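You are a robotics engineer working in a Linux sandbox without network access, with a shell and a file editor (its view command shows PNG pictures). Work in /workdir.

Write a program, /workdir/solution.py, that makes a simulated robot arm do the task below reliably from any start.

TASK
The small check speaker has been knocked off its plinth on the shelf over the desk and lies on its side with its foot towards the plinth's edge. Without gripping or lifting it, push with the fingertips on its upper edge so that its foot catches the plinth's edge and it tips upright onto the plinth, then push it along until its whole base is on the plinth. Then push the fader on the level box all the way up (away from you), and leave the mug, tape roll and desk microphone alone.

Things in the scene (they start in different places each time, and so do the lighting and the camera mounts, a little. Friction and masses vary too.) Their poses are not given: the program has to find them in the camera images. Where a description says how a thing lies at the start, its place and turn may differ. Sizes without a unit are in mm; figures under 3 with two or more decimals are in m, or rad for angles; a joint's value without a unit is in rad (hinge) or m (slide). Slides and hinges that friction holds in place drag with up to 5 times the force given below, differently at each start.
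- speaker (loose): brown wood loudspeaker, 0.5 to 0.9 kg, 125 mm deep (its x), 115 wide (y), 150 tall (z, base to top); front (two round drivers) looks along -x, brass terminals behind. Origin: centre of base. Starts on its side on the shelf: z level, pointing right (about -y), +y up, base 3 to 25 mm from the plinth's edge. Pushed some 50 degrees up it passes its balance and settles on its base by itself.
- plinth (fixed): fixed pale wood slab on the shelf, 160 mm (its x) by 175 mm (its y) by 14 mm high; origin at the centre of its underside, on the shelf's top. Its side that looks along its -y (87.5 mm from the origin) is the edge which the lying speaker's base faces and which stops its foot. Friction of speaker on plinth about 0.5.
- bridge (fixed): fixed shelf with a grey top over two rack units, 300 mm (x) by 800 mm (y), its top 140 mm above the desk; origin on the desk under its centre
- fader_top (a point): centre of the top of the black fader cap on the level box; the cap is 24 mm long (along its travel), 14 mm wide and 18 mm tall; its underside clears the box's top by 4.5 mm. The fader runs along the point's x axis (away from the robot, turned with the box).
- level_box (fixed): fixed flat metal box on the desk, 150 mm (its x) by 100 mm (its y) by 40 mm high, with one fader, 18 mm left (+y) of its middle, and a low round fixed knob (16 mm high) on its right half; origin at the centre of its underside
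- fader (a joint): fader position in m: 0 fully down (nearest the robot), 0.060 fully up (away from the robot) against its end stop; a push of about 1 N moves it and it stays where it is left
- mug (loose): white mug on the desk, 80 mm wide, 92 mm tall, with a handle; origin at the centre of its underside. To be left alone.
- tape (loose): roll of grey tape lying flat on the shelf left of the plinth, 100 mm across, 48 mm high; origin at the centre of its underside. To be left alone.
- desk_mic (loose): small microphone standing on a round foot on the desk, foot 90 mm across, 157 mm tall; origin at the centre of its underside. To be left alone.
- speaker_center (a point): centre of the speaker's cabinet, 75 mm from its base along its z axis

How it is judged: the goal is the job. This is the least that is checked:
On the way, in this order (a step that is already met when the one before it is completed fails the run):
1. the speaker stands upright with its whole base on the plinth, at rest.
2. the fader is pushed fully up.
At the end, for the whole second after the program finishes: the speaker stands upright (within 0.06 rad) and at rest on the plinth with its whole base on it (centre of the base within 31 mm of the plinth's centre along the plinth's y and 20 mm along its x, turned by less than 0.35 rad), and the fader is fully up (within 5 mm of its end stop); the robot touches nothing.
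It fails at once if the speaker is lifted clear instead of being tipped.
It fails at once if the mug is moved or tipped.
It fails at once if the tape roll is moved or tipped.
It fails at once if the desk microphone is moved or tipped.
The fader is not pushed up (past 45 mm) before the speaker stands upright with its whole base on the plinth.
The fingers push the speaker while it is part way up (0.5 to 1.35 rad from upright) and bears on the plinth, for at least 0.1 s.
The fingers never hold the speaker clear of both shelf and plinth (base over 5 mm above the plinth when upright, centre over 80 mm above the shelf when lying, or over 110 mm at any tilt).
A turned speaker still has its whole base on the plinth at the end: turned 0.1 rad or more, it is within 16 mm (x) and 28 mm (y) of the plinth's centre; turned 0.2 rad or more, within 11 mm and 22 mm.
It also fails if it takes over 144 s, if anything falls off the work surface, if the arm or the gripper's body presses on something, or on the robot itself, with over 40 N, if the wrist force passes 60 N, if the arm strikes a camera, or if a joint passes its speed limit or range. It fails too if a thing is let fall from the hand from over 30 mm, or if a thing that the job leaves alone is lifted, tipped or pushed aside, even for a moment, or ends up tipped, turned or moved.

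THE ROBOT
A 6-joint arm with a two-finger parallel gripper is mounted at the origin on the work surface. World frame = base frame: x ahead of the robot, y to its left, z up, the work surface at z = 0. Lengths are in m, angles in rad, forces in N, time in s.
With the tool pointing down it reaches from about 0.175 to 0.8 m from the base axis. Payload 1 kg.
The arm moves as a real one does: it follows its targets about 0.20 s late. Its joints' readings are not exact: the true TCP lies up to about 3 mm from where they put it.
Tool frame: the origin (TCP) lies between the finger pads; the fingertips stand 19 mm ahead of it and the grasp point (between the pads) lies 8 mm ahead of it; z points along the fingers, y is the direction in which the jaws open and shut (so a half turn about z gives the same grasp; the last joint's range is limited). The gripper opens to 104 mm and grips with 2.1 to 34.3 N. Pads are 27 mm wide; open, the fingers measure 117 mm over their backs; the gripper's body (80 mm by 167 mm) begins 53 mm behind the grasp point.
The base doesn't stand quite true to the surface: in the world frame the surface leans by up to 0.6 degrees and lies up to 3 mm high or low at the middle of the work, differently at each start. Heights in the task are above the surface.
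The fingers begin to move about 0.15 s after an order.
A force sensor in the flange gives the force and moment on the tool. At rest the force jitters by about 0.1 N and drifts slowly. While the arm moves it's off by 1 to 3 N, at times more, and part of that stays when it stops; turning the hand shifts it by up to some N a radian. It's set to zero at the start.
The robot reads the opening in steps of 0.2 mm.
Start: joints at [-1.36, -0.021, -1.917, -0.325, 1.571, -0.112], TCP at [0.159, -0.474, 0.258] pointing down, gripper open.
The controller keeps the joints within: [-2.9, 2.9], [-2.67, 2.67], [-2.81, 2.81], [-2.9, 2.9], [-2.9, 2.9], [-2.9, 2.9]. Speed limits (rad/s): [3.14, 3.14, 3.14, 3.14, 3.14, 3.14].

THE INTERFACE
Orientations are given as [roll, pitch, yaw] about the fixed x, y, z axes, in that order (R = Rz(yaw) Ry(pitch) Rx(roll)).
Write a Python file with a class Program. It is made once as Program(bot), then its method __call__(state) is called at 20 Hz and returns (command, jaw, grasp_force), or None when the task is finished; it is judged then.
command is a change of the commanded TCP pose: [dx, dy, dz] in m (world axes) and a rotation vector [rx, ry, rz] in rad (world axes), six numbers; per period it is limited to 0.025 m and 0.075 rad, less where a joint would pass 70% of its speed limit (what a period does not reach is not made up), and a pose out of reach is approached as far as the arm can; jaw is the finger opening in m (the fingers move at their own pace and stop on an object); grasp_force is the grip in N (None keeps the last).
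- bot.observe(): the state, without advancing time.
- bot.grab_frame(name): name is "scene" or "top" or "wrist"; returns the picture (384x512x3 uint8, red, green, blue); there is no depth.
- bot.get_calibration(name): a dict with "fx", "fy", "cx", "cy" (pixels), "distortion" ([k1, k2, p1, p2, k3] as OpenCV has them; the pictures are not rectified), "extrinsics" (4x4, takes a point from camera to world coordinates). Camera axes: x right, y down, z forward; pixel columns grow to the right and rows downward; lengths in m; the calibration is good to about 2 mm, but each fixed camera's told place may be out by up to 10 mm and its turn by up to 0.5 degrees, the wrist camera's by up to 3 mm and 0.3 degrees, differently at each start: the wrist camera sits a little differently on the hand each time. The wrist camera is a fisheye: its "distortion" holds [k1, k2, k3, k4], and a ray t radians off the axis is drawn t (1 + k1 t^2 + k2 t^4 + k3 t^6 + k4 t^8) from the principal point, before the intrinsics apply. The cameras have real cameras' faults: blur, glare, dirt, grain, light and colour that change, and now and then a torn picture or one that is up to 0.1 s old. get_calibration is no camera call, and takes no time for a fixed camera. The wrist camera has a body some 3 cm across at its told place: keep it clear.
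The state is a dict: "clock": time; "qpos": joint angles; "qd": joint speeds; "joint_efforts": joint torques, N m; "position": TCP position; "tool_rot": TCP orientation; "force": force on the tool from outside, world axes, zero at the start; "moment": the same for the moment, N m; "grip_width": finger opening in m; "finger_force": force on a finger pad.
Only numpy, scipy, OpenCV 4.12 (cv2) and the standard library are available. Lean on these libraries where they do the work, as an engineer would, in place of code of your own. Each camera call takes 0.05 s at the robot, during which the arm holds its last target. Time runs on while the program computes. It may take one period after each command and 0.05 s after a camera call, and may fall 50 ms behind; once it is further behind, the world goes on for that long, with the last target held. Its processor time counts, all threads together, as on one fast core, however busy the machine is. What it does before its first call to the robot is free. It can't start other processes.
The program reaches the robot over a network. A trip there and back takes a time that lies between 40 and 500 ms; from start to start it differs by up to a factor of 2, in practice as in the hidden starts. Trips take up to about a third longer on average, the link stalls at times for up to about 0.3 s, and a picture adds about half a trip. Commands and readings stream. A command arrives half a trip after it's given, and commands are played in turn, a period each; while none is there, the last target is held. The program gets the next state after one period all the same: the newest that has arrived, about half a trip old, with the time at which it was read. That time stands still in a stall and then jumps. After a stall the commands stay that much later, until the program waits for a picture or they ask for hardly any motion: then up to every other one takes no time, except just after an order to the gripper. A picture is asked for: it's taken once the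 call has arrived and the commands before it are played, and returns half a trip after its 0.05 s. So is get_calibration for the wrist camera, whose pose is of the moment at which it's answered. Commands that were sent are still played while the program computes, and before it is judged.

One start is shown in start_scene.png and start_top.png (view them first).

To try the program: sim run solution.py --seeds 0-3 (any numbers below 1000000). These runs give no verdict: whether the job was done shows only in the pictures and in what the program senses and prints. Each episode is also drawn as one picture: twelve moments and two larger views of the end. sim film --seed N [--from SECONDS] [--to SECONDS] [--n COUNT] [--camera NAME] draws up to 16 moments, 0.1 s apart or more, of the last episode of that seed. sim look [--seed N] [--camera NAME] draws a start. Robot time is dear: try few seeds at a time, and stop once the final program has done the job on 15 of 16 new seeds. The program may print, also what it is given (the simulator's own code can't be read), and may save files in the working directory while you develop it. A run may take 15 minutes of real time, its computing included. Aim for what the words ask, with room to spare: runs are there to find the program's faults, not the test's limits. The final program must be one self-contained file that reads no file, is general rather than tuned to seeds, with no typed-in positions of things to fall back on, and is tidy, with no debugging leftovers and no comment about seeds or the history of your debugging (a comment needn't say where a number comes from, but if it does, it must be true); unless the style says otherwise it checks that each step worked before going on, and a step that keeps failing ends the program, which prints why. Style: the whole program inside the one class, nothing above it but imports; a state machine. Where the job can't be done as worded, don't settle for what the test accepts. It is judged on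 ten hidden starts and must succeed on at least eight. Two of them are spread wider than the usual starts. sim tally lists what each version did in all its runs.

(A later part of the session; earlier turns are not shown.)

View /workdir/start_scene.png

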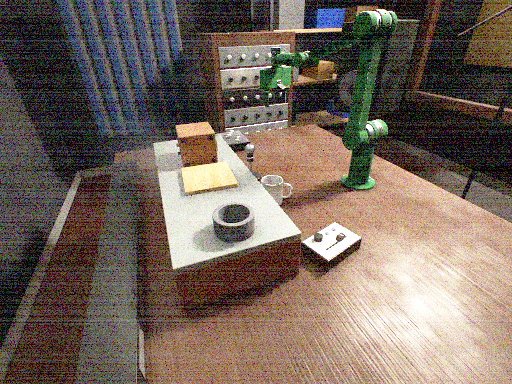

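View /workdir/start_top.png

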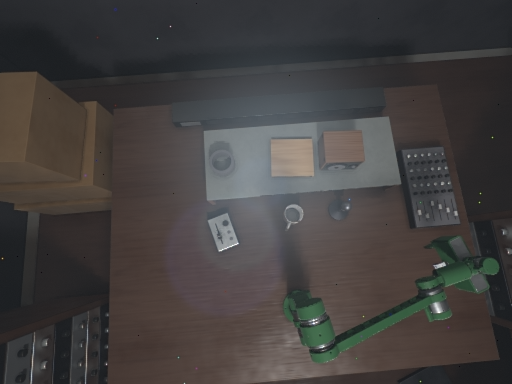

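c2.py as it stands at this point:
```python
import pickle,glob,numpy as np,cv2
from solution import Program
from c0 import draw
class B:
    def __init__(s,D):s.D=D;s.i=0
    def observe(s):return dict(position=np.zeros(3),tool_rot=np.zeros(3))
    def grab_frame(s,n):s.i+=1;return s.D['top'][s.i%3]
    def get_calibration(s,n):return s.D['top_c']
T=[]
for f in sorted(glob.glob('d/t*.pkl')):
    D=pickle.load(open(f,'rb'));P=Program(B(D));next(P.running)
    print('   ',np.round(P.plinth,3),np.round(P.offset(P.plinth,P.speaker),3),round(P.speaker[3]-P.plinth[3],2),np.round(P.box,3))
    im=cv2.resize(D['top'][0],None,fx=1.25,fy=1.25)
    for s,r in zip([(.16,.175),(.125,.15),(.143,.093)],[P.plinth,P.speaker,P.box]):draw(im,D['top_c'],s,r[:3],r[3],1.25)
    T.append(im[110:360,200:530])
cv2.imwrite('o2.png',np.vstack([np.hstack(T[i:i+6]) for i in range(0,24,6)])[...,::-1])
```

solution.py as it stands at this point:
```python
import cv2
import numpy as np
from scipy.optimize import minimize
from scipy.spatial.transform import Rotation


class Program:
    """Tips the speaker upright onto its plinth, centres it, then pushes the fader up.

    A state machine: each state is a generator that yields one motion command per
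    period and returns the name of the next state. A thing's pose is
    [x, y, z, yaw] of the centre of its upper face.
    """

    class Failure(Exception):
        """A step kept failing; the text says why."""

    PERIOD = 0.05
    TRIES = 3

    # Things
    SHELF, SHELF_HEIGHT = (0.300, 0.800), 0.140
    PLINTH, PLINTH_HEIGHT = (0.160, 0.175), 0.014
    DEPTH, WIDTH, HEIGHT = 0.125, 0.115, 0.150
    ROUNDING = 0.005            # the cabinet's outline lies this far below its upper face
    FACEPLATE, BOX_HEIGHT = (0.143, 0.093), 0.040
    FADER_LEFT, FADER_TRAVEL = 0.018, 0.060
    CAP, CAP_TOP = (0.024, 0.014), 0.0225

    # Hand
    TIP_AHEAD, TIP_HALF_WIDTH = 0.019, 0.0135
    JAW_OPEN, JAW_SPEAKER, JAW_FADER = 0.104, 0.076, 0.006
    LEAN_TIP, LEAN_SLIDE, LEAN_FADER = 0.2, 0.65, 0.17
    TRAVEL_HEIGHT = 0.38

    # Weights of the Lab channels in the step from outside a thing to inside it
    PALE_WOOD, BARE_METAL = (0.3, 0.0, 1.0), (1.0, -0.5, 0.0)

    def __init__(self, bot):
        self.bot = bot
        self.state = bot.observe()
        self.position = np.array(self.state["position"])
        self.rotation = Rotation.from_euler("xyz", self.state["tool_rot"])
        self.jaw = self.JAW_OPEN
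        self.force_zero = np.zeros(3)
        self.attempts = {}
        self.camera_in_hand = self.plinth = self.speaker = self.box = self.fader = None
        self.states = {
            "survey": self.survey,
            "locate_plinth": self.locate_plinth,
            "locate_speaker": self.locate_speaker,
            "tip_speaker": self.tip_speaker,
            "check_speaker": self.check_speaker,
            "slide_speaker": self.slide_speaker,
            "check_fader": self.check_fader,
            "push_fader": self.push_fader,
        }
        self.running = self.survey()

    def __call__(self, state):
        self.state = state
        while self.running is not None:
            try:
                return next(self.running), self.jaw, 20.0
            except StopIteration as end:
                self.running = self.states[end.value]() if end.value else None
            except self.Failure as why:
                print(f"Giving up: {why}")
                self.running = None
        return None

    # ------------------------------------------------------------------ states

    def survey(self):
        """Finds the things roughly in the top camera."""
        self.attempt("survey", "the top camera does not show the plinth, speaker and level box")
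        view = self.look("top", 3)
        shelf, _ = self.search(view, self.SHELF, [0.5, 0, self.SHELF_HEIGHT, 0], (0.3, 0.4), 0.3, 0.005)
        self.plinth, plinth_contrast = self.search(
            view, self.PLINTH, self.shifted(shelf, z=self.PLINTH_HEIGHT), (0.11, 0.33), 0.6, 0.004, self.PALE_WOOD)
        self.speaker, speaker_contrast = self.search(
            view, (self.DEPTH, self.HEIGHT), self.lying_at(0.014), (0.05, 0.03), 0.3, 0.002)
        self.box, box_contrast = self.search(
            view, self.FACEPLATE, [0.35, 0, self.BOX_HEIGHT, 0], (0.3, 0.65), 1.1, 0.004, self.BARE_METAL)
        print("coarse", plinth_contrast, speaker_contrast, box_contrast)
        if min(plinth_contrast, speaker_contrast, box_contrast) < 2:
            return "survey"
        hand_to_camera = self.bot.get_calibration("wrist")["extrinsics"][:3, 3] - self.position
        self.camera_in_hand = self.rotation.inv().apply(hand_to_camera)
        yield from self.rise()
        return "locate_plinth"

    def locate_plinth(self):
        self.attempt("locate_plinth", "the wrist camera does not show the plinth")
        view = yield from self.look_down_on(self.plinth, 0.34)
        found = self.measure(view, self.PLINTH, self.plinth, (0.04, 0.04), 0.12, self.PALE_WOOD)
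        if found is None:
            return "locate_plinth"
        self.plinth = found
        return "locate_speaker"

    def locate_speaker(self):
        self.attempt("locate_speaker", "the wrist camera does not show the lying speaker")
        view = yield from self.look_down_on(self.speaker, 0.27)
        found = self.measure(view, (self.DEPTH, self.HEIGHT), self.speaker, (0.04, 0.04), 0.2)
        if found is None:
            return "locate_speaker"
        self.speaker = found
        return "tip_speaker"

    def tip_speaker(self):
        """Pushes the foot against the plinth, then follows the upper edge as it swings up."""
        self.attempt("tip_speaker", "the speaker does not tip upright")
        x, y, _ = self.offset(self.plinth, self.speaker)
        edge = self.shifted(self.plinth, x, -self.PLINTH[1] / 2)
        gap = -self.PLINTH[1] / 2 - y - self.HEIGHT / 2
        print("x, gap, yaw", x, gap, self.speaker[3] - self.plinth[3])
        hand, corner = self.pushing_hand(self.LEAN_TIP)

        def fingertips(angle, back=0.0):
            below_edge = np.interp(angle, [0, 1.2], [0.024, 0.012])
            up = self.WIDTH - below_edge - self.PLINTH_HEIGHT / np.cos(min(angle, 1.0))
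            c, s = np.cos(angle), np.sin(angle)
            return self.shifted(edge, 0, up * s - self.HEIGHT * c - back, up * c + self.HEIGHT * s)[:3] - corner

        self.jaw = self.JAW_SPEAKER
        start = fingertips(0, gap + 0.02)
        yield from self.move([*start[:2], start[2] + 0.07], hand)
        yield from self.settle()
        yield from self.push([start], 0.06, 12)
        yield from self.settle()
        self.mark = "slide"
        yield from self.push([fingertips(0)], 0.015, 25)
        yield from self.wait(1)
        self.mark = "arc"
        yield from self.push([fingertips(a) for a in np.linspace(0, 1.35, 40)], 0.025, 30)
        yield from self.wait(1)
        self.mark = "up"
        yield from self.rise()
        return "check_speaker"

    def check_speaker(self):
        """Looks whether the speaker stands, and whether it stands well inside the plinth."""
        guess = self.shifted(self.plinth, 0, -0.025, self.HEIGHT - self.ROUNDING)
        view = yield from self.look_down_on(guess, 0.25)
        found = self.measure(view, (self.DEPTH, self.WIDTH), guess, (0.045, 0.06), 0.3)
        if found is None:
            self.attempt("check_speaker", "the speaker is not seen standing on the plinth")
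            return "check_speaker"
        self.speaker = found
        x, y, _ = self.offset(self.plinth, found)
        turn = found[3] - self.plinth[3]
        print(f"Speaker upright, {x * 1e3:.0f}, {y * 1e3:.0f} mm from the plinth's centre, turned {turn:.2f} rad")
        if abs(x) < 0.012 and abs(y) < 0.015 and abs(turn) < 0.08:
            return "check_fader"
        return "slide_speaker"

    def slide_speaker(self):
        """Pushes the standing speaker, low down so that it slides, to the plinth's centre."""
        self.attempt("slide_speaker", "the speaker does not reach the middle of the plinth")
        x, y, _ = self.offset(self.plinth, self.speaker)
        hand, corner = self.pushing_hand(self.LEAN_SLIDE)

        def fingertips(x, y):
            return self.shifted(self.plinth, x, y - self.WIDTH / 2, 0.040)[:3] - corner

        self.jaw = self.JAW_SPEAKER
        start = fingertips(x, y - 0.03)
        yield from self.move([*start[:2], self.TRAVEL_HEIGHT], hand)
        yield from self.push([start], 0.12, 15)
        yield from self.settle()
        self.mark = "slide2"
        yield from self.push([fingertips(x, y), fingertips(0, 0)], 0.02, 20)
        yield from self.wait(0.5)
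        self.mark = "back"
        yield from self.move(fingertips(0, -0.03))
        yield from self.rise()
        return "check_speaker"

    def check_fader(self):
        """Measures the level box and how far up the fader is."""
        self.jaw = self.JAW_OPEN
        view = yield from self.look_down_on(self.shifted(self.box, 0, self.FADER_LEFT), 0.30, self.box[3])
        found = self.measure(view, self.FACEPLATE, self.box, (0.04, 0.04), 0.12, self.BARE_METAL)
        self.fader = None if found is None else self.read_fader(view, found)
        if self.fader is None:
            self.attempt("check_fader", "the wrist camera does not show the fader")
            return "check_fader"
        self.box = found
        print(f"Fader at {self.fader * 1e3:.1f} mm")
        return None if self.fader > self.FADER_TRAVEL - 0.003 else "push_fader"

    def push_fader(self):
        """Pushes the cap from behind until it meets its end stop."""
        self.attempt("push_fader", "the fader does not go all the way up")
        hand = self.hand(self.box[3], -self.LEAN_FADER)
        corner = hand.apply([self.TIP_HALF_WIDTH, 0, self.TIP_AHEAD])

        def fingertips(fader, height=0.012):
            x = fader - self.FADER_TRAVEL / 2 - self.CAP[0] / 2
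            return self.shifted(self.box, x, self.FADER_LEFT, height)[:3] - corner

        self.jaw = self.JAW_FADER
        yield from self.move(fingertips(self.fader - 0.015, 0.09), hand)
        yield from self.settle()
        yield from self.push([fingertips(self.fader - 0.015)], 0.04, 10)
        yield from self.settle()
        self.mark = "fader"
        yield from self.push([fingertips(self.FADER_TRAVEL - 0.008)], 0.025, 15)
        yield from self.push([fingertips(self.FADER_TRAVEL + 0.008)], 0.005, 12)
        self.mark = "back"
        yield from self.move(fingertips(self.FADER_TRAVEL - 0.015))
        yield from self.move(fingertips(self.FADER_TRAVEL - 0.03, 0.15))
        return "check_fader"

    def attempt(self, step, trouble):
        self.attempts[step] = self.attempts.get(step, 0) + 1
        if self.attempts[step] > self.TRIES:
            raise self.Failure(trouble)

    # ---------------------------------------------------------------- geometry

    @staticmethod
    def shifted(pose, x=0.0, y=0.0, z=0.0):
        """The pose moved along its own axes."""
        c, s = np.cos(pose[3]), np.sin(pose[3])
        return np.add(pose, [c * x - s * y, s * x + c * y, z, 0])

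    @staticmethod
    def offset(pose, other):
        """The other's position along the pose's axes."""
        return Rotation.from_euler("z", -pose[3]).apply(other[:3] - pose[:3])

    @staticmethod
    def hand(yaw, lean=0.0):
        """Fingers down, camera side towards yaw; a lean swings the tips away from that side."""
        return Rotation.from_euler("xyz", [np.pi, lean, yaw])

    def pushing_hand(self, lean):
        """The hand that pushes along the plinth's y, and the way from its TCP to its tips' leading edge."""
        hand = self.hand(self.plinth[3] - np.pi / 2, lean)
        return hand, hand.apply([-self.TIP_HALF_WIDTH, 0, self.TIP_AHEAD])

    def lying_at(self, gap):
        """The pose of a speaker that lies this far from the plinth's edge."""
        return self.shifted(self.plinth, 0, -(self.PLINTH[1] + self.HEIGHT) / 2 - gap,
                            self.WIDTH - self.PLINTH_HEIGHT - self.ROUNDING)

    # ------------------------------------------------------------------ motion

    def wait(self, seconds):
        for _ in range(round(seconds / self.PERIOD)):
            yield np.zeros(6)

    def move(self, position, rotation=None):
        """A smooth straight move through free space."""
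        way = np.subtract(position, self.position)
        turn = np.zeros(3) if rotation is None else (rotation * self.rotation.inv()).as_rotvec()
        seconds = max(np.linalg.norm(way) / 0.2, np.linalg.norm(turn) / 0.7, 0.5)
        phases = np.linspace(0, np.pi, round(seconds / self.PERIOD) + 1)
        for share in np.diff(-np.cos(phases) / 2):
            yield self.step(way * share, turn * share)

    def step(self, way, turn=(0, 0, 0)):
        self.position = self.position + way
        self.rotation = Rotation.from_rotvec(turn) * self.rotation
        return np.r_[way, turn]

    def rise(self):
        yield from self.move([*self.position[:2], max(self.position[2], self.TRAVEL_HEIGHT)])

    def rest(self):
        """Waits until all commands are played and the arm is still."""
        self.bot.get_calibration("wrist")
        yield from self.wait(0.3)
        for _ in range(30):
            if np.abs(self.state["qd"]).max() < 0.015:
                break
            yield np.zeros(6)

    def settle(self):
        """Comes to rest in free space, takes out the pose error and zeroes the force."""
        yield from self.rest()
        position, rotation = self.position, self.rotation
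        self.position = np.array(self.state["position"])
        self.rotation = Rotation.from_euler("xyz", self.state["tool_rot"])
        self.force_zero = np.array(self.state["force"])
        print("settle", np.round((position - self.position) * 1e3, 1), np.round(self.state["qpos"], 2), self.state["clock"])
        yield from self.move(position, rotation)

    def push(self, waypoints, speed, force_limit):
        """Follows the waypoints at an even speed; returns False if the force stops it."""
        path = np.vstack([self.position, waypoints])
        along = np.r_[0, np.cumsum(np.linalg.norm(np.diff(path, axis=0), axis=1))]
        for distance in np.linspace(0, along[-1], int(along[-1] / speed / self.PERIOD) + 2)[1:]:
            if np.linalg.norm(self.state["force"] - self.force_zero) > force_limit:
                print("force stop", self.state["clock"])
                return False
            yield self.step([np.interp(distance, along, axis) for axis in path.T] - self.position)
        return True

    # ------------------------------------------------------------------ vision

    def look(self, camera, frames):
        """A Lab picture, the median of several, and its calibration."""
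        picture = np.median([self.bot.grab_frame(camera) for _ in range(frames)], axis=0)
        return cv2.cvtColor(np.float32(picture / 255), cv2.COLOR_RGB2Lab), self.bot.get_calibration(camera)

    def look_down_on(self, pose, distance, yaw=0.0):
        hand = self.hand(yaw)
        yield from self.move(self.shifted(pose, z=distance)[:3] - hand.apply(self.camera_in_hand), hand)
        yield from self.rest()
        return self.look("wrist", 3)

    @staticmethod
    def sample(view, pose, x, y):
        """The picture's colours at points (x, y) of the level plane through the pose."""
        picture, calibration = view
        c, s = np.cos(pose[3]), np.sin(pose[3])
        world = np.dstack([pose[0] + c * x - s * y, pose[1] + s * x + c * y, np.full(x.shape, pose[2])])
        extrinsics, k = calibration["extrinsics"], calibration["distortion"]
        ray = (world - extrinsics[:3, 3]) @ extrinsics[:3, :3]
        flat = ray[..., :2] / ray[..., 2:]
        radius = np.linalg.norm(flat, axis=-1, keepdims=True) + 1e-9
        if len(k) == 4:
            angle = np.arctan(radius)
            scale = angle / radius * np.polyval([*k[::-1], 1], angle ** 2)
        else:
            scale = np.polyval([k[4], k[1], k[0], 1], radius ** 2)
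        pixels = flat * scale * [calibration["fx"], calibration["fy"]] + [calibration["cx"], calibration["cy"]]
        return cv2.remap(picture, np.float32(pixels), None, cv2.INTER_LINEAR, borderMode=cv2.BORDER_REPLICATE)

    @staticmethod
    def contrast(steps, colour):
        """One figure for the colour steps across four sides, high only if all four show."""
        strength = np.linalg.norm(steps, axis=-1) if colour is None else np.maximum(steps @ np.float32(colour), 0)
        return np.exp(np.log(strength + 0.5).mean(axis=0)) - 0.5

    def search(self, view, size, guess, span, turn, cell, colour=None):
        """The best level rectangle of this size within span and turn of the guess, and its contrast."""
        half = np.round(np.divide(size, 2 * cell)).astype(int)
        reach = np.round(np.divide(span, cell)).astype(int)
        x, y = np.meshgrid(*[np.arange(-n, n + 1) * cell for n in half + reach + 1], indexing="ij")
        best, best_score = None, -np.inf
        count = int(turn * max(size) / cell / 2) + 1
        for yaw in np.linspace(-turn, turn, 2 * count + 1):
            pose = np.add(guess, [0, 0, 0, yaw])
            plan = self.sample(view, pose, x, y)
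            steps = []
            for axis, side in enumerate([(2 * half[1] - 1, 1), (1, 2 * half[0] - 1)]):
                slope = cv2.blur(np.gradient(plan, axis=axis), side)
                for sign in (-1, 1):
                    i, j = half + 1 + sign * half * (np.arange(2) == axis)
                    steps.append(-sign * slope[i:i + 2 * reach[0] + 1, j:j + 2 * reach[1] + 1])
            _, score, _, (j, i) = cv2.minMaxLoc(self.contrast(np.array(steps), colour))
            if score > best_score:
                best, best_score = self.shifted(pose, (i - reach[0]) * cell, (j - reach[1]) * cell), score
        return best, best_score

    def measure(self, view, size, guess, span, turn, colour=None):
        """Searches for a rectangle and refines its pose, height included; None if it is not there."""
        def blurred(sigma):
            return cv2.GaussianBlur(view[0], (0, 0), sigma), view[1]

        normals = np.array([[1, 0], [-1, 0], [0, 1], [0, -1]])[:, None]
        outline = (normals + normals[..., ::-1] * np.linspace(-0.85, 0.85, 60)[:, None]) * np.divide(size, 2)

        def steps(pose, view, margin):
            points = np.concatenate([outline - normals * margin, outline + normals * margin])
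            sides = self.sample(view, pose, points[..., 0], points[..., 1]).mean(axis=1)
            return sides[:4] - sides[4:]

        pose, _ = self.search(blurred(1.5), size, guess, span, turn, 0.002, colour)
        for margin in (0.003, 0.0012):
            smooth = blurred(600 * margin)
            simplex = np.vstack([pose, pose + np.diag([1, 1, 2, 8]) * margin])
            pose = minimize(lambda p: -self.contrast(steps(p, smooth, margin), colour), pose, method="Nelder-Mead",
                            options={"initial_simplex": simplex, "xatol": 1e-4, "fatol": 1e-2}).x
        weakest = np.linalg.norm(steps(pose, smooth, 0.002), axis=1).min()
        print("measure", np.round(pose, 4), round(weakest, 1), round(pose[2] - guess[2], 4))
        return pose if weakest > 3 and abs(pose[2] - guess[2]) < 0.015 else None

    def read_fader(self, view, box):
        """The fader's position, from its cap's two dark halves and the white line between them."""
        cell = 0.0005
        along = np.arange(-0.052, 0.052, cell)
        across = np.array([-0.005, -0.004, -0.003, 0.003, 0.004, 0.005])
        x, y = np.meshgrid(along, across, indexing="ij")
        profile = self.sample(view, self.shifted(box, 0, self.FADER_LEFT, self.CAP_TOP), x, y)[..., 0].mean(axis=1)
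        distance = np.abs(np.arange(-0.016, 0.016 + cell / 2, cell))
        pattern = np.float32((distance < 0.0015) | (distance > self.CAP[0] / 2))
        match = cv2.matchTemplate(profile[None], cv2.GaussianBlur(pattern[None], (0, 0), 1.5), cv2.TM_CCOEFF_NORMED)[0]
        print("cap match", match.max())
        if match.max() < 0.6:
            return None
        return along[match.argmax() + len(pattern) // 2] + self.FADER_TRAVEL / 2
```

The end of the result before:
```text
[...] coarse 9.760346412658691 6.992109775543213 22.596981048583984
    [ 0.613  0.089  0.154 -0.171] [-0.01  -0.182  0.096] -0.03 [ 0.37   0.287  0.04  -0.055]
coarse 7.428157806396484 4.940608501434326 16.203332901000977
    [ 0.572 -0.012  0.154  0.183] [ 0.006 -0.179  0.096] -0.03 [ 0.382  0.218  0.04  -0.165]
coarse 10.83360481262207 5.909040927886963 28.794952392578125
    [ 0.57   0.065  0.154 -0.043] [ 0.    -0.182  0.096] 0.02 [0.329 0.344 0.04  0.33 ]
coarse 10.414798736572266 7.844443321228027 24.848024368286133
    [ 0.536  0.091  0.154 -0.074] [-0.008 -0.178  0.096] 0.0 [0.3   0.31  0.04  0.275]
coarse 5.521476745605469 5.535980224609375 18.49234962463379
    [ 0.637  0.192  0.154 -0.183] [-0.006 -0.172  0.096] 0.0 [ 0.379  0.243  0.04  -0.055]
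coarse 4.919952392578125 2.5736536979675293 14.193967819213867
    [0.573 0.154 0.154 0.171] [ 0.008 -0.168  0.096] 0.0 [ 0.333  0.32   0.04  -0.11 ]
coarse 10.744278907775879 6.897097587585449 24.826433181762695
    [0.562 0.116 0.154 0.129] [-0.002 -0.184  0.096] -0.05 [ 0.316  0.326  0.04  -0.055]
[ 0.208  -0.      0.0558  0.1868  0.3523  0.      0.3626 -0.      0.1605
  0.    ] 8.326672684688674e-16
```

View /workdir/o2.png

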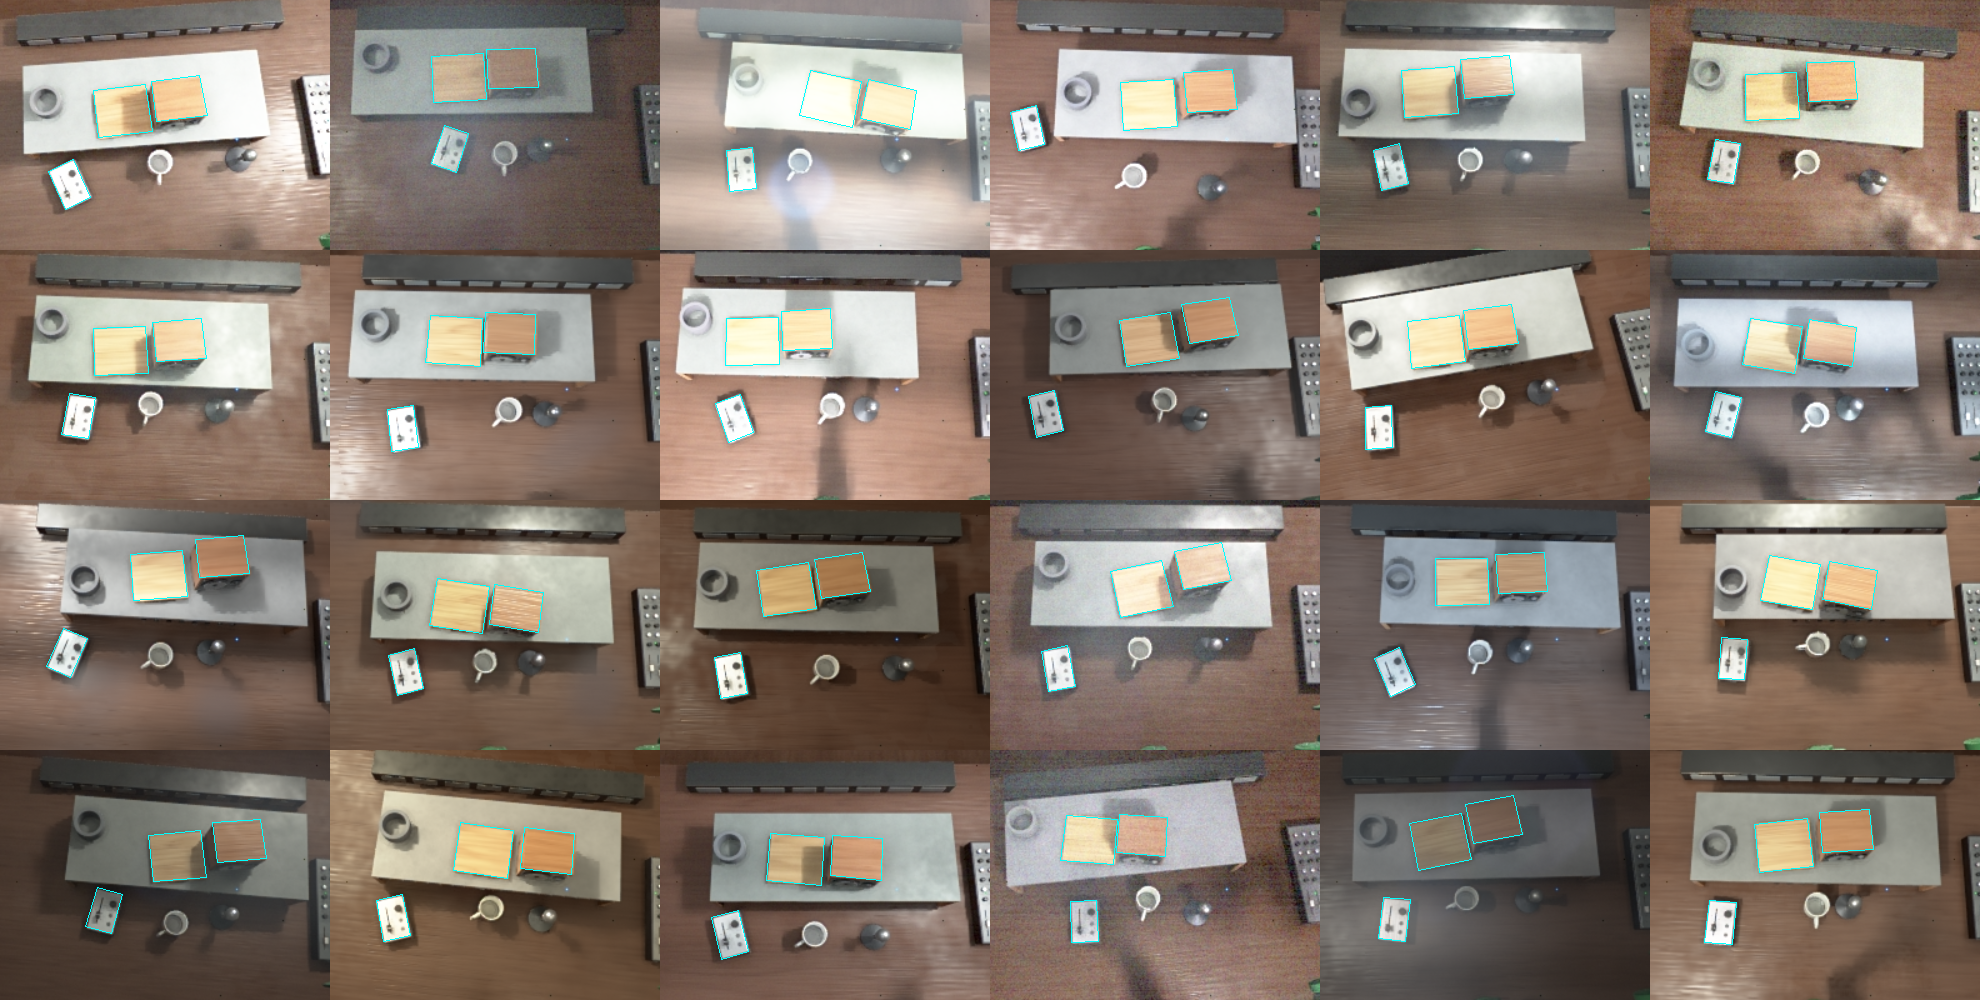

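```bash
cd /workdir; cat > an.py <<'E'
import pickle,sys,numpy as np,cv2
from scipy.spatial.transform import Rotation as R
from solution import Program as P
for f in sys.argv[1:]:
    D=pickle.load(open(f,'rb'));L=D['log']
    for name,mk,ref,sx,ax in(('tip_speaker','slide',D['plinth'],-1,1),('slide_speaker','slide2',D['plinth'],-1,1),('push_fader','fader',D['box'],1,0)):
        S=[l for l in L if l[0]==name and l[1]==mk];Z=R.from_euler('z',-ref[3])
        F=Z.apply([l[2]['force']-l[4] for l in S])
        C=Z.apply([l[2]['position']+R.from_euler('xyz',l[2]['tool_rot']).apply([sx*.0135,0,.019])-ref[:3] for l in S])
        print(name,' '.join('%.0f:%.1f'%(c[ax]*1e3,g[ax]) for c,g in zip(C[20::3],F[20::3])))
E
python3 an.py d/r*.pkl
cat > col.py <<'E'
import pickle,glob,numpy as np,cv2
from solution import Program as P
p=P.__new__(P)
def steps(view,size,pose):
    n=np.array([[1,0],[-1,0],[0,1],[0,-1]])[:,None];o=(n+n[...,::-1]*np.linspace(-.85,.85,60)[:,None])*np.divide(size,2)
    q=np.concatenate([o-n*.002,o+n*.002]);s=p.sample(view,pose,q[...,0],q[...,1]).mean(1);return np.round(s[:4]-s[4:]).astype(int).tolist()
for f in sorted(glob.glob('d/b*.pkl')):
    D=pickle.load(open(f,'rb'));sh,pl,sp,bx=D['coarse']
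    for k,o,s,c in[('sp',sp,(.125,.15),None),('pl',pl,(.16,.175),P.PALE_WOOD)]:
        v=cv2.cvtColor(np.mean(D[k][0],0).astype('f4')/255,cv2.COLOR_RGB2Lab),D[k][1]
        q=p.measure(v,s,np.r_[o[1],o[2]]-[0,0,.005,0],(.04,.04),.2,c);print(k,steps(v,s,q))
E
python3 col.py | grep -v meas
```

```text
tip_speaker -262:-1.4 -260:-1.2 -258:-1.0 -256:-0.8 -253:-0.9 -252:-3.2 -251:-4.2 -248:-4.1 -245:-3.9 -243:-3.9 -240:-3.7 -239:-5.0 -239:-6.2 -239:-6.1 -239:-6.6
slide_speaker -133:0.3 -130:0.2 -127:-0.1 -124:0.2 -121:-0.0 -118:-0.3 -116:-1.7 -114:-2.4 -111:-2.9 -107:-2.9 -103:-3.5 -100:-2.5 -97:-3.0 -94:-3.3 -91:-3.4 -88:-2.7 -86:-3.7 -82:-3.4 -79:-3.1 -76:-3.4 -73:-3.5 -70:-3.3 -67:-3.5 -64:-3.8 -62:-3.1 -59:-3.0
push_fader -39:0.4 -35:0.1 -32:-1.6 -28:-1.9 -24:-2.3 -20:-2.0 -17:-1.8 -13:-1.7 -9:-1.8 -5:-2.2 -2:-1.3 2:-2.1 6:-1.8 9:-2.2 10:-1.6 11:-2.2 12:-1.7 13:-2.1 14:-2.3 14:-2.1 15:-1.8 16:-1.5 16:-2.1 17:-1.7 18:-1.6 19:-2.3 19:-2.0 20:-2.1 21:-2.2 22:-2.2 22:-5.7 22:-8.4
tip_speaker -259:-0.1 -256:-1.0 -254:-0.3 -252:-0.2 -249:-0.4 -247:-0.6 -246:-0.9 -246:-3.0 -243:-3.8 -240:-3.1 -238:-3.4 -238:-3.1 -238:-3.4
slide_speaker -133:-1.5 -131:-0.9 -128:-1.2 -125:-0.9 -122:-0.7 -119:-1.5 -116:-0.6 -113:-1.1 -113:-0.5 -111:-5.0 -107:-4.7 -103:-5.1 -99:-4.1 -96:-5.0 -93:-4.6 -90:-4.5 -87:-4.4 -84:-4.5 -81:-4.8 -78:-4.8 -75:-4.7 -73:-4.6 -70:-4.2 -66:-4.4 -63:-3.9 -61:-3.4
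push_fader -31:-1.3 -27:-0.5 -26:-3.3 -22:-4.3 -18:-3.7 -13:-3.6 -9:-3.5 -5:-3.0 -1:-3.4 3:-3.4 7:-2.9 9:-3.4 11:-3.7 12:-4.0 12:-3.9 13:-4.2 14:-3.8 14:-3.4 15:-3.4 16:-3.1 17:-3.7 17:-3.7 18:-3.6 19:-3.6 19:-3.9 20:-4.8 20:-7.4 20:-9.0
sp [[8, 6, 16], [3, 7, 13], [-11, 4, -3], [7, 6, 13]]
pl [[24, 0, 19], [16, 2, 13], [18, 1, 14], [27, 0, 15]]
sp [[1, 9, 15], [24, 7, 15], [-9, 6, -2], [15, 9, 18]]
pl [[15, -1, 13], [20, 0, 13], [12, 0, 10], [37, 1, 20]]
sp [[5, 7, 18], [-7, 7, 14], [-12, 4, -3], [10, 7, 16]]
pl [[21, 4, 22], [16, 4, 14], [19, 2, 15], [34, 3, 15]]
sp [[7, 12, 22], [7, 9, 16], [-10, 8, 1], [-5, 9, 20]]
pl [[30, 0, 22], [15, 1, 13], [14, 2, 16], [27, 3, 13]]
```

```bash
cd /workdir; cat > ed.py <<'E'
s=open('solution.py').read()
a=s.index('    # Things');b=s.index('    def __call__')
s=s[:a]+'''    # Things
    SHELF, SHELF_HEIGHT = (0.300, 0.800), 0.140
    PLINTH, PLINTH_HEIGHT = (0.160, 0.175), 0.014
    DEPTH, WIDTH, HEIGHT = 0.125, 0.115, 0.150
    ROUNDING = 0.005            # the cabinet's outline is seen this far below its upper face
    FACEPLATE, BOX_HEIGHT = (0.143, 0.093), 0.040
    FADER_LEFT, FADER_TRAVEL = 0.018, 0.060
    CAP_LENGTH, CAP_TOP = 0.024, 0.0225

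    # Hand
    TIP_AHEAD, TIP_HALF_WIDTH, TIP_THICKNESS = 0.019, 0.0135, 0.0065
    BODY, BODY_BEHIND = (0.080, 0.167), 0.045
    JAW_OPEN, JAW_SPEAKER, JAW_FADER = 0.104, 0.076, 0.006
    JAW_FORCE = 20.0
    LEAN_LOOK, LEAN_TIP, LEAN_SLIDE, LEAN_FADER = 0.08, 0.2, 0.65, 0.17
    TRAVEL_HEIGHT = 0.38

    # Weights of the Lab channels in the step from outside a thing to inside it
    PALE_WOOD, BROWN_WOOD, BARE_METAL = (0.3, 0.0, 1.0), (-0.15, 1.0, 0.2), (1.0, -0.5, 0.0)
    # Where the wrist camera goes, beside the thing, after each look in a row that missed it
    VIEWPOINTS = ((0, 0, 0), (-0.02, 0.035, 0.01), (-0.02, -0.035, 0.02), (0.01, 0.02, 0.03), (-0.03, 0, 0.04))

    def __init__(self, bot):
        self.bot = bot
        self.state = bot.observe()
        self.position = np.array(self.state["position"])
        self.rotation = Rotation.from_euler("xyz", self.state["tool_rot"])
        self.jaw = self.JAW_OPEN
        self.force_zero = np.zeros(3)
        self.attempts = {}
        self.misses = 0
        self.fader_push_height = 0.012
        self.camera_in_hand = self.shelf = self.plinth = self.speaker = self.box = self.fader = None
        self.states = {
            "survey": self.survey,
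            "locate_plinth": self.locate_plinth,
            "locate_speaker": self.locate_speaker,
            "tip_speaker": self.tip_speaker,
            "check_speaker": self.check_speaker,
            "slide_speaker": self.slide_speaker,
            "check_fader": self.check_fader,
            "push_fader": self.push_fader,
        }
        self.running = self.states["survey"]()

'''+s[b:]
s=s.replace('self.jaw, 20.0','self.jaw, self.JAW_FORCE')
a=s.index('    def survey');b=s.index('    # ---------------------------------------------------------------- geometry')
s=s[:a]+'''    def survey(self):
        """Finds the things roughly in the top camera."""
        self.attempt("survey", "the top camera does not show the plinth, speaker and level box")
        view = self.look("top")
        self.shelf, _ = self.search(view, self.SHELF, [0.5, 0, self.SHELF_HEIGHT, 0], (0.3, 0.4), 0.3, 0.005)
        self.plinth, self.speaker, pair_contrast = self.search_pair(view)
        self.box, box_contrast = self.search(
            view, self.FACEPLATE, [0.35, 0, self.BOX_HEIGHT, 0], (0.3, 0.65), 1.1, 0.004, self.BARE_METAL)
        if pair_contrast < 1.5 or box_contrast < 4:
            yield from self.wait(1)
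            return "survey"
        hand_to_camera = self.bot.get_calibration("wrist")["extrinsics"][:3, 3] - self.position
        self.camera_in_hand = self.rotation.inv().apply(hand_to_camera)
        yield from self.rise()
        return "locate_plinth"

    def locate_plinth(self):
        """Measures the plinth with the wrist camera."""
        view = yield from self.look_down_on(self.plinth, 0.34)
        found = self.measure(view, self.PLINTH, self.plinth, (0.04, 0.04), 0.15, self.PALE_WOOD)
        if not self.seen(found, "the plinth"):
            return "locate_plinth"
        correction = np.r_[found[:2] - self.plinth[:2], 0, 0]
        self.plinth, self.speaker = found, self.speaker + correction
        self.shelf, self.box = self.shelf + correction, self.box + correction
        return "locate_speaker"

    def locate_speaker(self):
        """Measures the lying speaker with the wrist camera."""
        guess = self.shifted(self.plinth, *self.plinth_to_lying_speaker())
        view = yield from self.look_down_on(guess, 0.27)
        found = self.measure(view, (self.DEPTH, self.HEIGHT), guess, (0.045, 0.04), 0.25, self.BROWN_WOOD)
        if not self.seen(found, "the speaker"):
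            return "check_speaker" if "tip_speaker" in self.attempts else "locate_speaker"
        self.speaker = found
        return "tip_speaker"

    def tip_speaker(self):
        """Pushes the foot against the plinth, then follows the upper edge as it swings up and over."""
        self.attempt("tip_speaker", "the speaker does not tip upright")
        x, y, _ = self.offset(self.plinth, self.speaker)
        pivot = self.shifted(self.plinth, x, -self.PLINTH[1] / 2)
        gap = -self.PLINTH[1] / 2 - y - self.HEIGHT / 2
        hand, lead = self.speaker_hand(self.LEAN_TIP)

        def tcp(angle, back=0.0):
            # The tips creep up towards the edge, so that their friction helps and cannot wedge the speaker.
            below_edge = np.interp(angle, [0, 1.2], [0.019, 0.011])
            # The base slides down over the pivot while the foot stays on the shelf.
            up = self.WIDTH - below_edge - self.PLINTH_HEIGHT / np.cos(min(angle, 1.0))
            c, s = np.cos(angle), np.sin(angle)
            return self.shifted(pivot, 0, up * s - self.HEIGHT * c - back, up * c + self.HEIGHT * s)[:3] - lead

        self.jaw = self.JAW_SPEAKER
        arrived = yield from self.approach(tcp(0, gap + 0.02), hand, 0.06)
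        tipped = arrived and (yield from self.push([tcp(a, -0.001) for a in np.linspace(0, 1.45, 40)], 0.025, 28))
        yield from self.wait(0.5)
        yield from self.rise()
        if not tipped:
            return "locate_speaker"
        self.speaker = self.shifted(self.plinth, x, -0.055, self.HEIGHT - self.ROUNDING)
        return "check_speaker"

    def check_speaker(self):
        """Looks whether the speaker stands, and whether it stands well inside the plinth."""
        x, y, _ = self.offset(self.plinth, self.speaker)
        guess = self.shifted(self.plinth, x, max(y, -0.055), self.HEIGHT - self.ROUNDING)
        view = yield from self.look_down_on(guess, 0.23)
        found = self.measure(view, (self.DEPTH, self.WIDTH), guess, (0.035, 0.045), 0.3, self.BROWN_WOOD)
        if not self.seen(found, "the speaker standing on the plinth"):
            return "locate_speaker" if self.misses == 2 else "check_speaker"
        self.speaker = found
        x, y, _ = self.offset(self.plinth, found)
        turn = found[3] - self.plinth[3]
        c, s = np.cos(turn), abs(np.sin(turn))
        footprint = np.array([[c, s], [s, c]]) @ [self.DEPTH, self.WIDTH]
        margin = np.min((self.PLINTH - footprint) / 2 - np.abs([x, y]))
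        print(f"Speaker upright at ({x * 1e3:.0f}, {y * 1e3:.0f}) mm, turned {turn:.2f} rad, "
              f"base {margin * 1e3:.0f} mm inside the plinth's edges")
        wanted = 0.006 if self.attempts.get("slide_speaker", 0) < 2 else 0.001
        return "check_fader" if margin > wanted else "slide_speaker"

    def slide_speaker(self):
        """Pushes the standing speaker, low down so that it slides, to the plinth's middle."""
        self.attempt("slide_speaker", "the speaker's whole base does not come onto the plinth")
        x, y, _ = self.offset(self.plinth, self.speaker)
        # The tips steer it sideways only while they also push it on.
        goal_y = np.clip(y + 3 * abs(x), 0, 0.018)
        sideways = 0.45 * max(goal_y - y, 0)
        goal_x = x - np.clip(x, -sideways, sideways)
        hand, lead = self.speaker_hand(self.LEAN_SLIDE)

        def tcp(x, y):
            return self.shifted(self.plinth, x, y - self.WIDTH / 2, 0.040)[:3] - lead

        self.jaw = self.JAW_SPEAKER
        arrived = yield from self.approach(tcp(x, y - 0.03), hand, 0.16)
        if arrived and (yield from self.push([tcp(x, y), tcp(goal_x, goal_y)], 0.02, 20)):
            yield from self.wait(0.5)
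            yield from self.move(tcp(goal_x, goal_y - 0.03))
            self.speaker = self.shifted(self.plinth, goal_x, goal_y, self.HEIGHT - self.ROUNDING)
        yield from self.rise()
        return "check_speaker"

    def check_fader(self):
        """Measures the level box and how far up the fader is."""
        view = yield from self.look_down_on(self.shifted(self.box, 0, self.FADER_LEFT), 0.30)
        found = self.measure(view, self.FACEPLATE, self.box, (0.04, 0.04), 0.15, self.BARE_METAL)
        self.fader = None if found is None else self.read_fader(view, found)
        if not self.seen(self.fader, "the fader"):
            return "check_fader"
        self.box = found
        print(f"Fader at {self.fader * 1e3:.1f} mm")
        return None if self.fader > self.FADER_TRAVEL - 0.0025 else "push_fader"

    def push_fader(self):
        """Pushes the cap from behind until it meets its end stop."""
        self.attempt("push_fader", "the fader does not go all the way up")
        hand, lead, self.jaw = self.fader_hand()

        def tcp(fader):
            return self.behind_cap(fader) - lead

        if not (yield from self.approach(tcp(self.fader - 0.015), hand, 0.08)):
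            self.fader_push_height += 0.004
            return "check_fader"
        stopped = True
        if (yield from self.push([tcp(self.FADER_TRAVEL - 0.006)], 0.025, 15)):
            stopped = not (yield from self.push([tcp(self.FADER_TRAVEL + 0.012)], 0.004, 9))
            yield from self.move(tcp(self.FADER_TRAVEL - 0.018))
        if not stopped:
            self.fader_push_height -= 0.003
        yield from self.move(self.position + [0, 0, 0.12])
        return "check_fader"

    def attempt(self, step, trouble):
        """Counts a try at a step and ends the program after too many."""
        self.attempts[step] = self.attempts.get(step, 0) + 1
        if self.attempts[step] > self.TRIES:
            raise self.Failure(trouble)

    def seen(self, found, thing):
        """Whether a look found its thing; ends the program after too many misses in a row."""
        self.misses = self.misses + 1 if found is None else 0
        if self.misses == len(self.VIEWPOINTS):
            raise self.Failure(f"the wrist camera does not show {thing}")
        return found is not None

'''+s[b:]
a=s.index('    def pushing_hand');b=s.index('    # ------------------------------------------------------------------ motion')
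s=s[:a]+'''    def speaker_hand(self, lean):
        """The hand that pushes along the plinth's y, and the way from its TCP to its tips' leading edge."""
        hand = self.hand(self.plinth[3] - np.pi / 2, lean)
        return hand, hand.apply([-self.TIP_HALF_WIDTH, 0, self.TIP_AHEAD])

    def fader_hand(self):
        """The hand, its TCP's way to the leading edge and the jaw; turned sideways if the shelf is in the way."""
        across = self.hand(self.box[3], -self.LEAN_FADER)
        along = across * Rotation.from_euler("z", -np.pi / 2)
        options = [(across, across.apply([self.TIP_HALF_WIDTH, 0, self.TIP_AHEAD]), self.JAW_FADER),
                   (along, along.apply([0, self.TIP_THICKNESS, self.TIP_AHEAD]), 0.0)]
        grid = np.mgrid[-0.5:0.5:9j, -0.5:0.5:17j].reshape(2, -1).T * self.BODY
        underside = np.c_[grid, np.full(len(grid), -self.BODY_BEHIND)]

        def clearance(option):
            hand, lead, _ = option
            body = np.vstack([self.behind_cap(fader) - lead + hand.apply(underside)
                              for fader in (self.fader - 0.015, self.FADER_TRAVEL + 0.005)])
            outside = np.abs(self.offset(self.shelf, body)[:, :2]) - np.divide(self.SHELF, 2)
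            return min(outside.max(axis=1).min(), 0.015)

        return max(options, key=clearance)

    def behind_cap(self, fader):
        """Where the tips meet the cap at this position of the fader."""
        x = fader - (self.FADER_TRAVEL + self.CAP_LENGTH) / 2
        return self.shifted(self.box, x, self.FADER_LEFT, self.fader_push_height)[:3]

    def plinth_to_lying_speaker(self):
        """The way from the plinth's pose to that of a speaker lying a middling gap from its edge."""
        return np.array([0, -(self.PLINTH[1] + self.HEIGHT) / 2 - 0.014,
                         self.WIDTH - self.PLINTH_HEIGHT - self.ROUNDING])

'''+s[b:]
s=s.replace('''"""The other's position along the pose's axes."""''','''"""The position of another pose, or of several points, along the pose's axes."""''').replace('other[:3] - pose[:3]','other[..., :3] - pose[:3]')
s=s.replace('''        print("settle", np.round((position - self.position) * 1e3, 1), np.round(self.state["qpos"], 2), self.state["clock"])
''','')
a=s.index('    def push(self');b=s.index('    # ------------------------------------------------------------------ vision')
s=s[:a]+'''    def approach(self, position, hand, height):
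        """Comes down to the position from this height above it; False if something is in the way."""
        yield from self.move(position + [0, 0, height], hand)
        yield from self.settle()
        arrived = yield from self.push([position], height / 1.8, 12)
        if arrived:
            yield from self.settle()
        return arrived

    def push(self, waypoints, speed, force_limit):
        """Follows the waypoints at an even speed; at the force limit it backs out the same way and returns False."""
        path = np.vstack([self.position, waypoints])
        along = np.r_[0, np.cumsum(np.linalg.norm(np.diff(path, axis=0), axis=1))]

        def stations(start, end, speed):
            return np.linspace(start, end, int(abs(end - start) / speed / self.PERIOD) + 2)[1:]

        def step_to(distance):
            return self.step([np.interp(distance, along, axis) for axis in path.T] - self.position)

        for distance in stations(0, along[-1], speed):
            if np.linalg.norm(self.state["force"] - self.force_zero) > force_limit:
                yield from map(step_to, stations(distance, 0, max(speed, 0.03)))
                return False
            yield step_to(distance)
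        return True

'''+s[b:]
a=s.index('    def look(self');b=s.index('    @staticmethod\n    def sample')
s=s[:a]+'''    def look(self, camera):
        """A view: a Lab picture, the median of three, and its calibration."""
        picture = np.median([self.bot.grab_frame(camera) for _ in range(3)], axis=0)
        return cv2.cvtColor(np.float32(picture / 255), cv2.COLOR_RGB2Lab), self.bot.get_calibration(camera)

    def look_down_on(self, pose, distance):
        """Brings the wrist camera over the pose, going across before going down, and returns its view."""
        self.jaw = self.JAW_OPEN
        hand = self.hand(pose[3], -self.LEAN_LOOK)
        camera = self.shifted(pose, *self.VIEWPOINTS[self.misses])[:3] + [0, 0, distance]
        target = camera - hand.apply(self.camera_in_hand)
        if target[2] < self.position[2] - 0.05:
            yield from self.move([*target[:2], self.position[2]], hand)
        yield from self.move(target, hand)
        yield from self.rest()
        return self.look("wrist")

'''+s[b:]
s=s.replace('''    def measure(''','''    def search_pair(self, view):
        """The plinth, the speaker beside it and their contrast; glare can hide either, so each leads in turn."""
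        way = self.plinth_to_lying_speaker()
        lying, on_shelf = (self.DEPTH, self.HEIGHT), self.shifted(self.shelf, z=self.PLINTH_HEIGHT)
        wide, near = ((0.11, 0.33), 0.6, 0.004), ((0.04, 0.025), 0.2, 0.002)
        plinth, first = self.search(view, self.PLINTH, on_shelf, *wide, self.PALE_WOOD)
        speaker, second = self.search(view, lying, self.shifted(plinth, *way), *near)
        # The finer grid halves the step per cell, in both pairs alike.
        pairs = [(plinth, speaker, np.sqrt(abs(first * second)))]
        speaker, first = self.search(view, lying, self.shifted(on_shelf, z=way[2]), *wide)
        plinth, second = self.search(view, self.PLINTH, self.shifted(speaker, *-way), *near, self.PALE_WOOD)
        pairs.append((plinth, speaker, np.sqrt(abs(first * second))))
        return max(pairs, key=lambda pair: pair[2])

    def measure(''').replace("        # The finer grid halves the step per cell, in both pairs alike.\n","")
s=s.replace('''        print("measure", np.round(pose, 4), round(weakest, 1), round(pose[2] - guess[2], 4))
''','').replace('''        print("cap match", match.max())
''','').replace('self.CAP[0]','self.CAP_LENGTH')
s=s.replace('''        self.plinth, self.speaker = found, self.speaker + correction
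        self.shelf, self.box = self.shelf + correction, self.box + correction
''','''        self.plinth, self.shelf, self.box = found, self.shelf + correction, self.box + correction
''').replace('self.plinth, self.speaker, pair_contrast = self.search_pair(view)','self.plinth, plinth_contrast = self.search_plinth(view)').replace('if pair_contrast <','if plinth_contrast <')
s=s.replace('def search_pair','def search_plinth').replace('''"""The plinth, the speaker beside it and their contrast; glare can hide either, so each leads in turn."""''','''"""The plinth that has the speaker lying beside it; glare can hide either, so each leads in turn."""''')
s=s.replace('pairs = [(plinth, speaker, np','pairs = [(plinth, np').replace('pairs.append((plinth, speaker, np','pairs.append((plinth, np').replace('pair[2])','pair[1])').replace('speaker, second = self.search(view, lying, self.shifted(plinth','_, second = self.search(view, lying, self.shifted(plinth')
open('solution.py','w').write(s)
E
python3 ed.py
cat > wrap.txt <<'E'


import pickle, time
_P = Program
class Program(_P):
    def __init__(s, bot):
        s.D = {'log': [], 'views': []}; s.mark = ''; s.n = 0
        super().__init__(bot)
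    def look(s, camera):
        v = super().look(camera)
        s.D['views'].append((s.running.__name__, np.uint8(cv2.cvtColor(v[0], cv2.COLOR_Lab2RGB).clip(0,1)*255+.5), v[1], s.plinth, s.speaker, s.box))
        return v
    def measure(s, view, size, guess, *a):
        r = super().measure(view, size, guess, *a)
        s.D.setdefault('meas', []).append((len(s.D['views'])-1, size, guess, a, r))
        if r is None: print('  MISS', s.running.__name__)
        elif s.running.__name__ != 'check_speaker' or abs(r[2]-guess[2]) > .004: print('  ', s.running.__name__, np.round(r, 3), np.round(s.offset(guess, r)*1e3))
        return r
    def fader_hand(s):
        r = super().fader_hand()
        if r[2] == 0: print('  SIDEWAYS')
        return r
    def push(s, w, v, f):
        s.mark = 'p%d' % f
        r = yield from super().push(w, v, f)
        s.mark = ''
        if not r and f != 9: print('  BLOCKED', s.running.__name__, f)
        return r
    def __call__(s, st):
        r = super().__call__(st)
        s.D['log'].append((s.running.__name__ if s.running else '', s.mark, st, s.position.copy(), s.force_zero.copy()))
        if r is None:
            s.D.update(plinth=s.plinth, box=s.box)
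            n = 'd/s%d.pkl' % (time.time() * 1000 % 1e8); pickle.dump(s.D, open(n, 'wb')); print(n)
        return r
E
cat > c2.py <<'E'
import pickle,glob,numpy as np,cv2,time
from solution import Program
class B:
    def __init__(s,D):s.D=D;s.i=0
    def observe(s):return dict(position=np.zeros(3),tool_rot=np.zeros(3))
    def grab_frame(s,n):s.i+=1;return s.D['top'][s.i%3]
    def get_calibration(s,n):return s.D['top_c']
for f in sorted(glob.glob('d/t*.pkl')):
    D=pickle.load(open(f,'rb'));P=Program(B(D));t=time.time();next(P.running);t=time.time()-t;P.fader=0.0
    print(np.round(P.plinth,3),round(P.search_plinth(P.look('top'))[1],1),np.round(P.box,3),np.round(P.shelf,3),P.fader_hand()[2],round(t,1))
p=P
for f in sorted(glob.glob('d/r*.pkl')):
    D=pickle.load(open(f,'rb'))
    for n,im,cal,pl,sp,bx in D['views']:
        v=cv2.cvtColor(im.astype('f4')/255,cv2.COLOR_RGB2Lab),cal
        if 'speaker' in n:
            sz,g=((.125,.15),sp) if n[0]=='l' else((.125,.115),p.shifted(pl,0,-.025,.145))
            for c in(None,p.BROWN_WOOD):
                r=p.measure(v,sz,g,(.04,.045),.3,c);print(n,np.round(p.offset(pl,r)*1e3,1),round(r[3]-pl[3],3))
E
python3 c2.py
```

```text
[0.53  0.135 0.154 0.043] 8.3 [0.314 0.335 0.04  0.385] [0.565 0.06  0.14  0.   ] 0.006 8.6
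[0.646 0.124 0.154 0.043] 4.9 [ 0.421  0.158  0.04  -0.33 ] [0.68  0.085 0.14  0.   ] 0.006 1.7
[ 0.57  -0.003  0.154 -0.172] 4.8 [0.33  0.289 0.04  0.165] [ 0.615 -0.055  0.14   0.   ] 0.006 2.4
[0.535 0.009 0.154 0.086] 7.5 [0.465 0.431 0.04  0.275] [ 0.575 -0.08   0.14   0.   ] 0.006 2.7
[0.572 0.184 0.154 0.098] 7.3 [0.332 0.315 0.04  0.275] [0.574 0.076 0.14  0.012] 0.006 1.7
[0.584 0.156 0.154 0.129] 8.8 [ 0.367  0.304  0.04  -0.055] [0.61 0.05 0.14 0.  ] 0.006 1.8
[0.55  0.167 0.154 0.086] 7.3 [ 0.34   0.307  0.04  -0.11 ] [0.59 0.07 0.14 0.  ] 0.006 2.1
[ 0.581  0.157  0.154 -0.055] 8.8 [0.299 0.332 0.04  0.165] [ 0.606  0.104  0.14  -0.012] 0.006 3.7
[0.574 0.257 0.154 0.05 ] 5.6 [0.327 0.323 0.04  0.385] [0.615 0.11  0.14  0.   ] 0.006 1.2
[0.616 0.015 0.154 0.106] 7.6 [0.389 0.374 0.04  0.22 ] [ 0.66 -0.05  0.14  0.  ] 0.006 1.7
[ 0.624  0.133  0.154 -0.04 ] 7.0 [ 0.388  0.378  0.04  -0.11 ] [ 0.665  0.028  0.14  -0.012] 0.006 1.4
[ 0.569  0.119  0.154 -0.16 ] 7.9 [ 0.353  0.286  0.04  -0.22 ] [0.59  0.036 0.14  0.012] 0.006 1.4
[0.649 0.038 0.154 0.129] 8.0 [ 0.393  0.336  0.04  -0.33 ] [ 0.66  -0.045  0.14   0.   ] 0.006 2.7
[ 0.529  0.11   0.154 -0.141] 7.9 [0.317 0.294 0.04  0.275] [ 0.57  -0.001  0.14  -0.012] 0.006 1.7
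[0.594 0.158 0.154 0.171] 7.6 [0.318 0.345 0.04  0.22 ] [0.615 0.06  0.14  0.   ] 0.006 1.7
[0.577 0.042 0.154 0.226] 6.4 [0.318 0.325 0.04  0.22 ] [0.605 0.011 0.14  0.012] 0.006 1.4
[0.612 0.086 0.154 0.031] 8.9 [0.318 0.312 0.04  0.44 ] [ 0.62  -0.041  0.14  -0.012] 0.006 1.8
[ 0.613  0.089  0.154 -0.171] 8.3 [ 0.37   0.287  0.04  -0.055] [ 0.645 -0.055  0.14   0.   ] 0.006 3.4
[ 0.572 -0.012  0.154  0.183] 6.1 [ 0.382  0.218  0.04  -0.165] [ 0.616 -0.049  0.14   0.012] 0.006 1.8
[ 0.57   0.065  0.154 -0.043] 8.0 [0.329 0.344 0.04  0.33 ] [0.6  0.02 0.14 0.  ] 0.006 2.9
[ 0.536  0.091  0.154 -0.074] 9.0 [0.3   0.31  0.04  0.275] [ 0.55  -0.034  0.14   0.012] 0.006 1.9
[ 0.637  0.192  0.154 -0.183] 5.5 [ 0.379  0.243  0.04  -0.055] [ 0.661  0.078  0.14  -0.012] 0.006 4.0
[0.573 0.154 0.154 0.171] 3.6 [ 0.333  0.32   0.04  -0.11 ] [0.6   0.045 0.14  0.   ] 0.006 1.3
[0.562 0.116 0.154 0.129] 8.6 [ 0.316  0.326  0.04  -0.055] [0.595 0.015 0.14  0.   ] 0.006 3.5
locate_speaker [  -1.  -174.8   94.5] 0.01
locate_speaker [  -0.4 -175.5   97.2] 0.011
check_speaker [ -0.2 -56.5 143.8] -0.007
check_speaker [  0.3 -56.7 145.9] -0.007
check_speaker [ -0.6   1.1 144.8] 0.002
check_speaker [-1.00e-01  1.50e+00  1.46e+02] 0.002
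locate_speaker [ -10.3 -170.9   93.7] -0.006
locate_speaker [  -9.8 -171.5   94.9] -0.004
check_speaker [-10.3 -56.3 141.9] 0.007
check_speaker [-10.2 -56.6 144.5] 0.004
check_speaker [ -1.5  -5.3 149.6] -0.014
check_speaker [ -0.7  -1.7 144.2] 0.003
```

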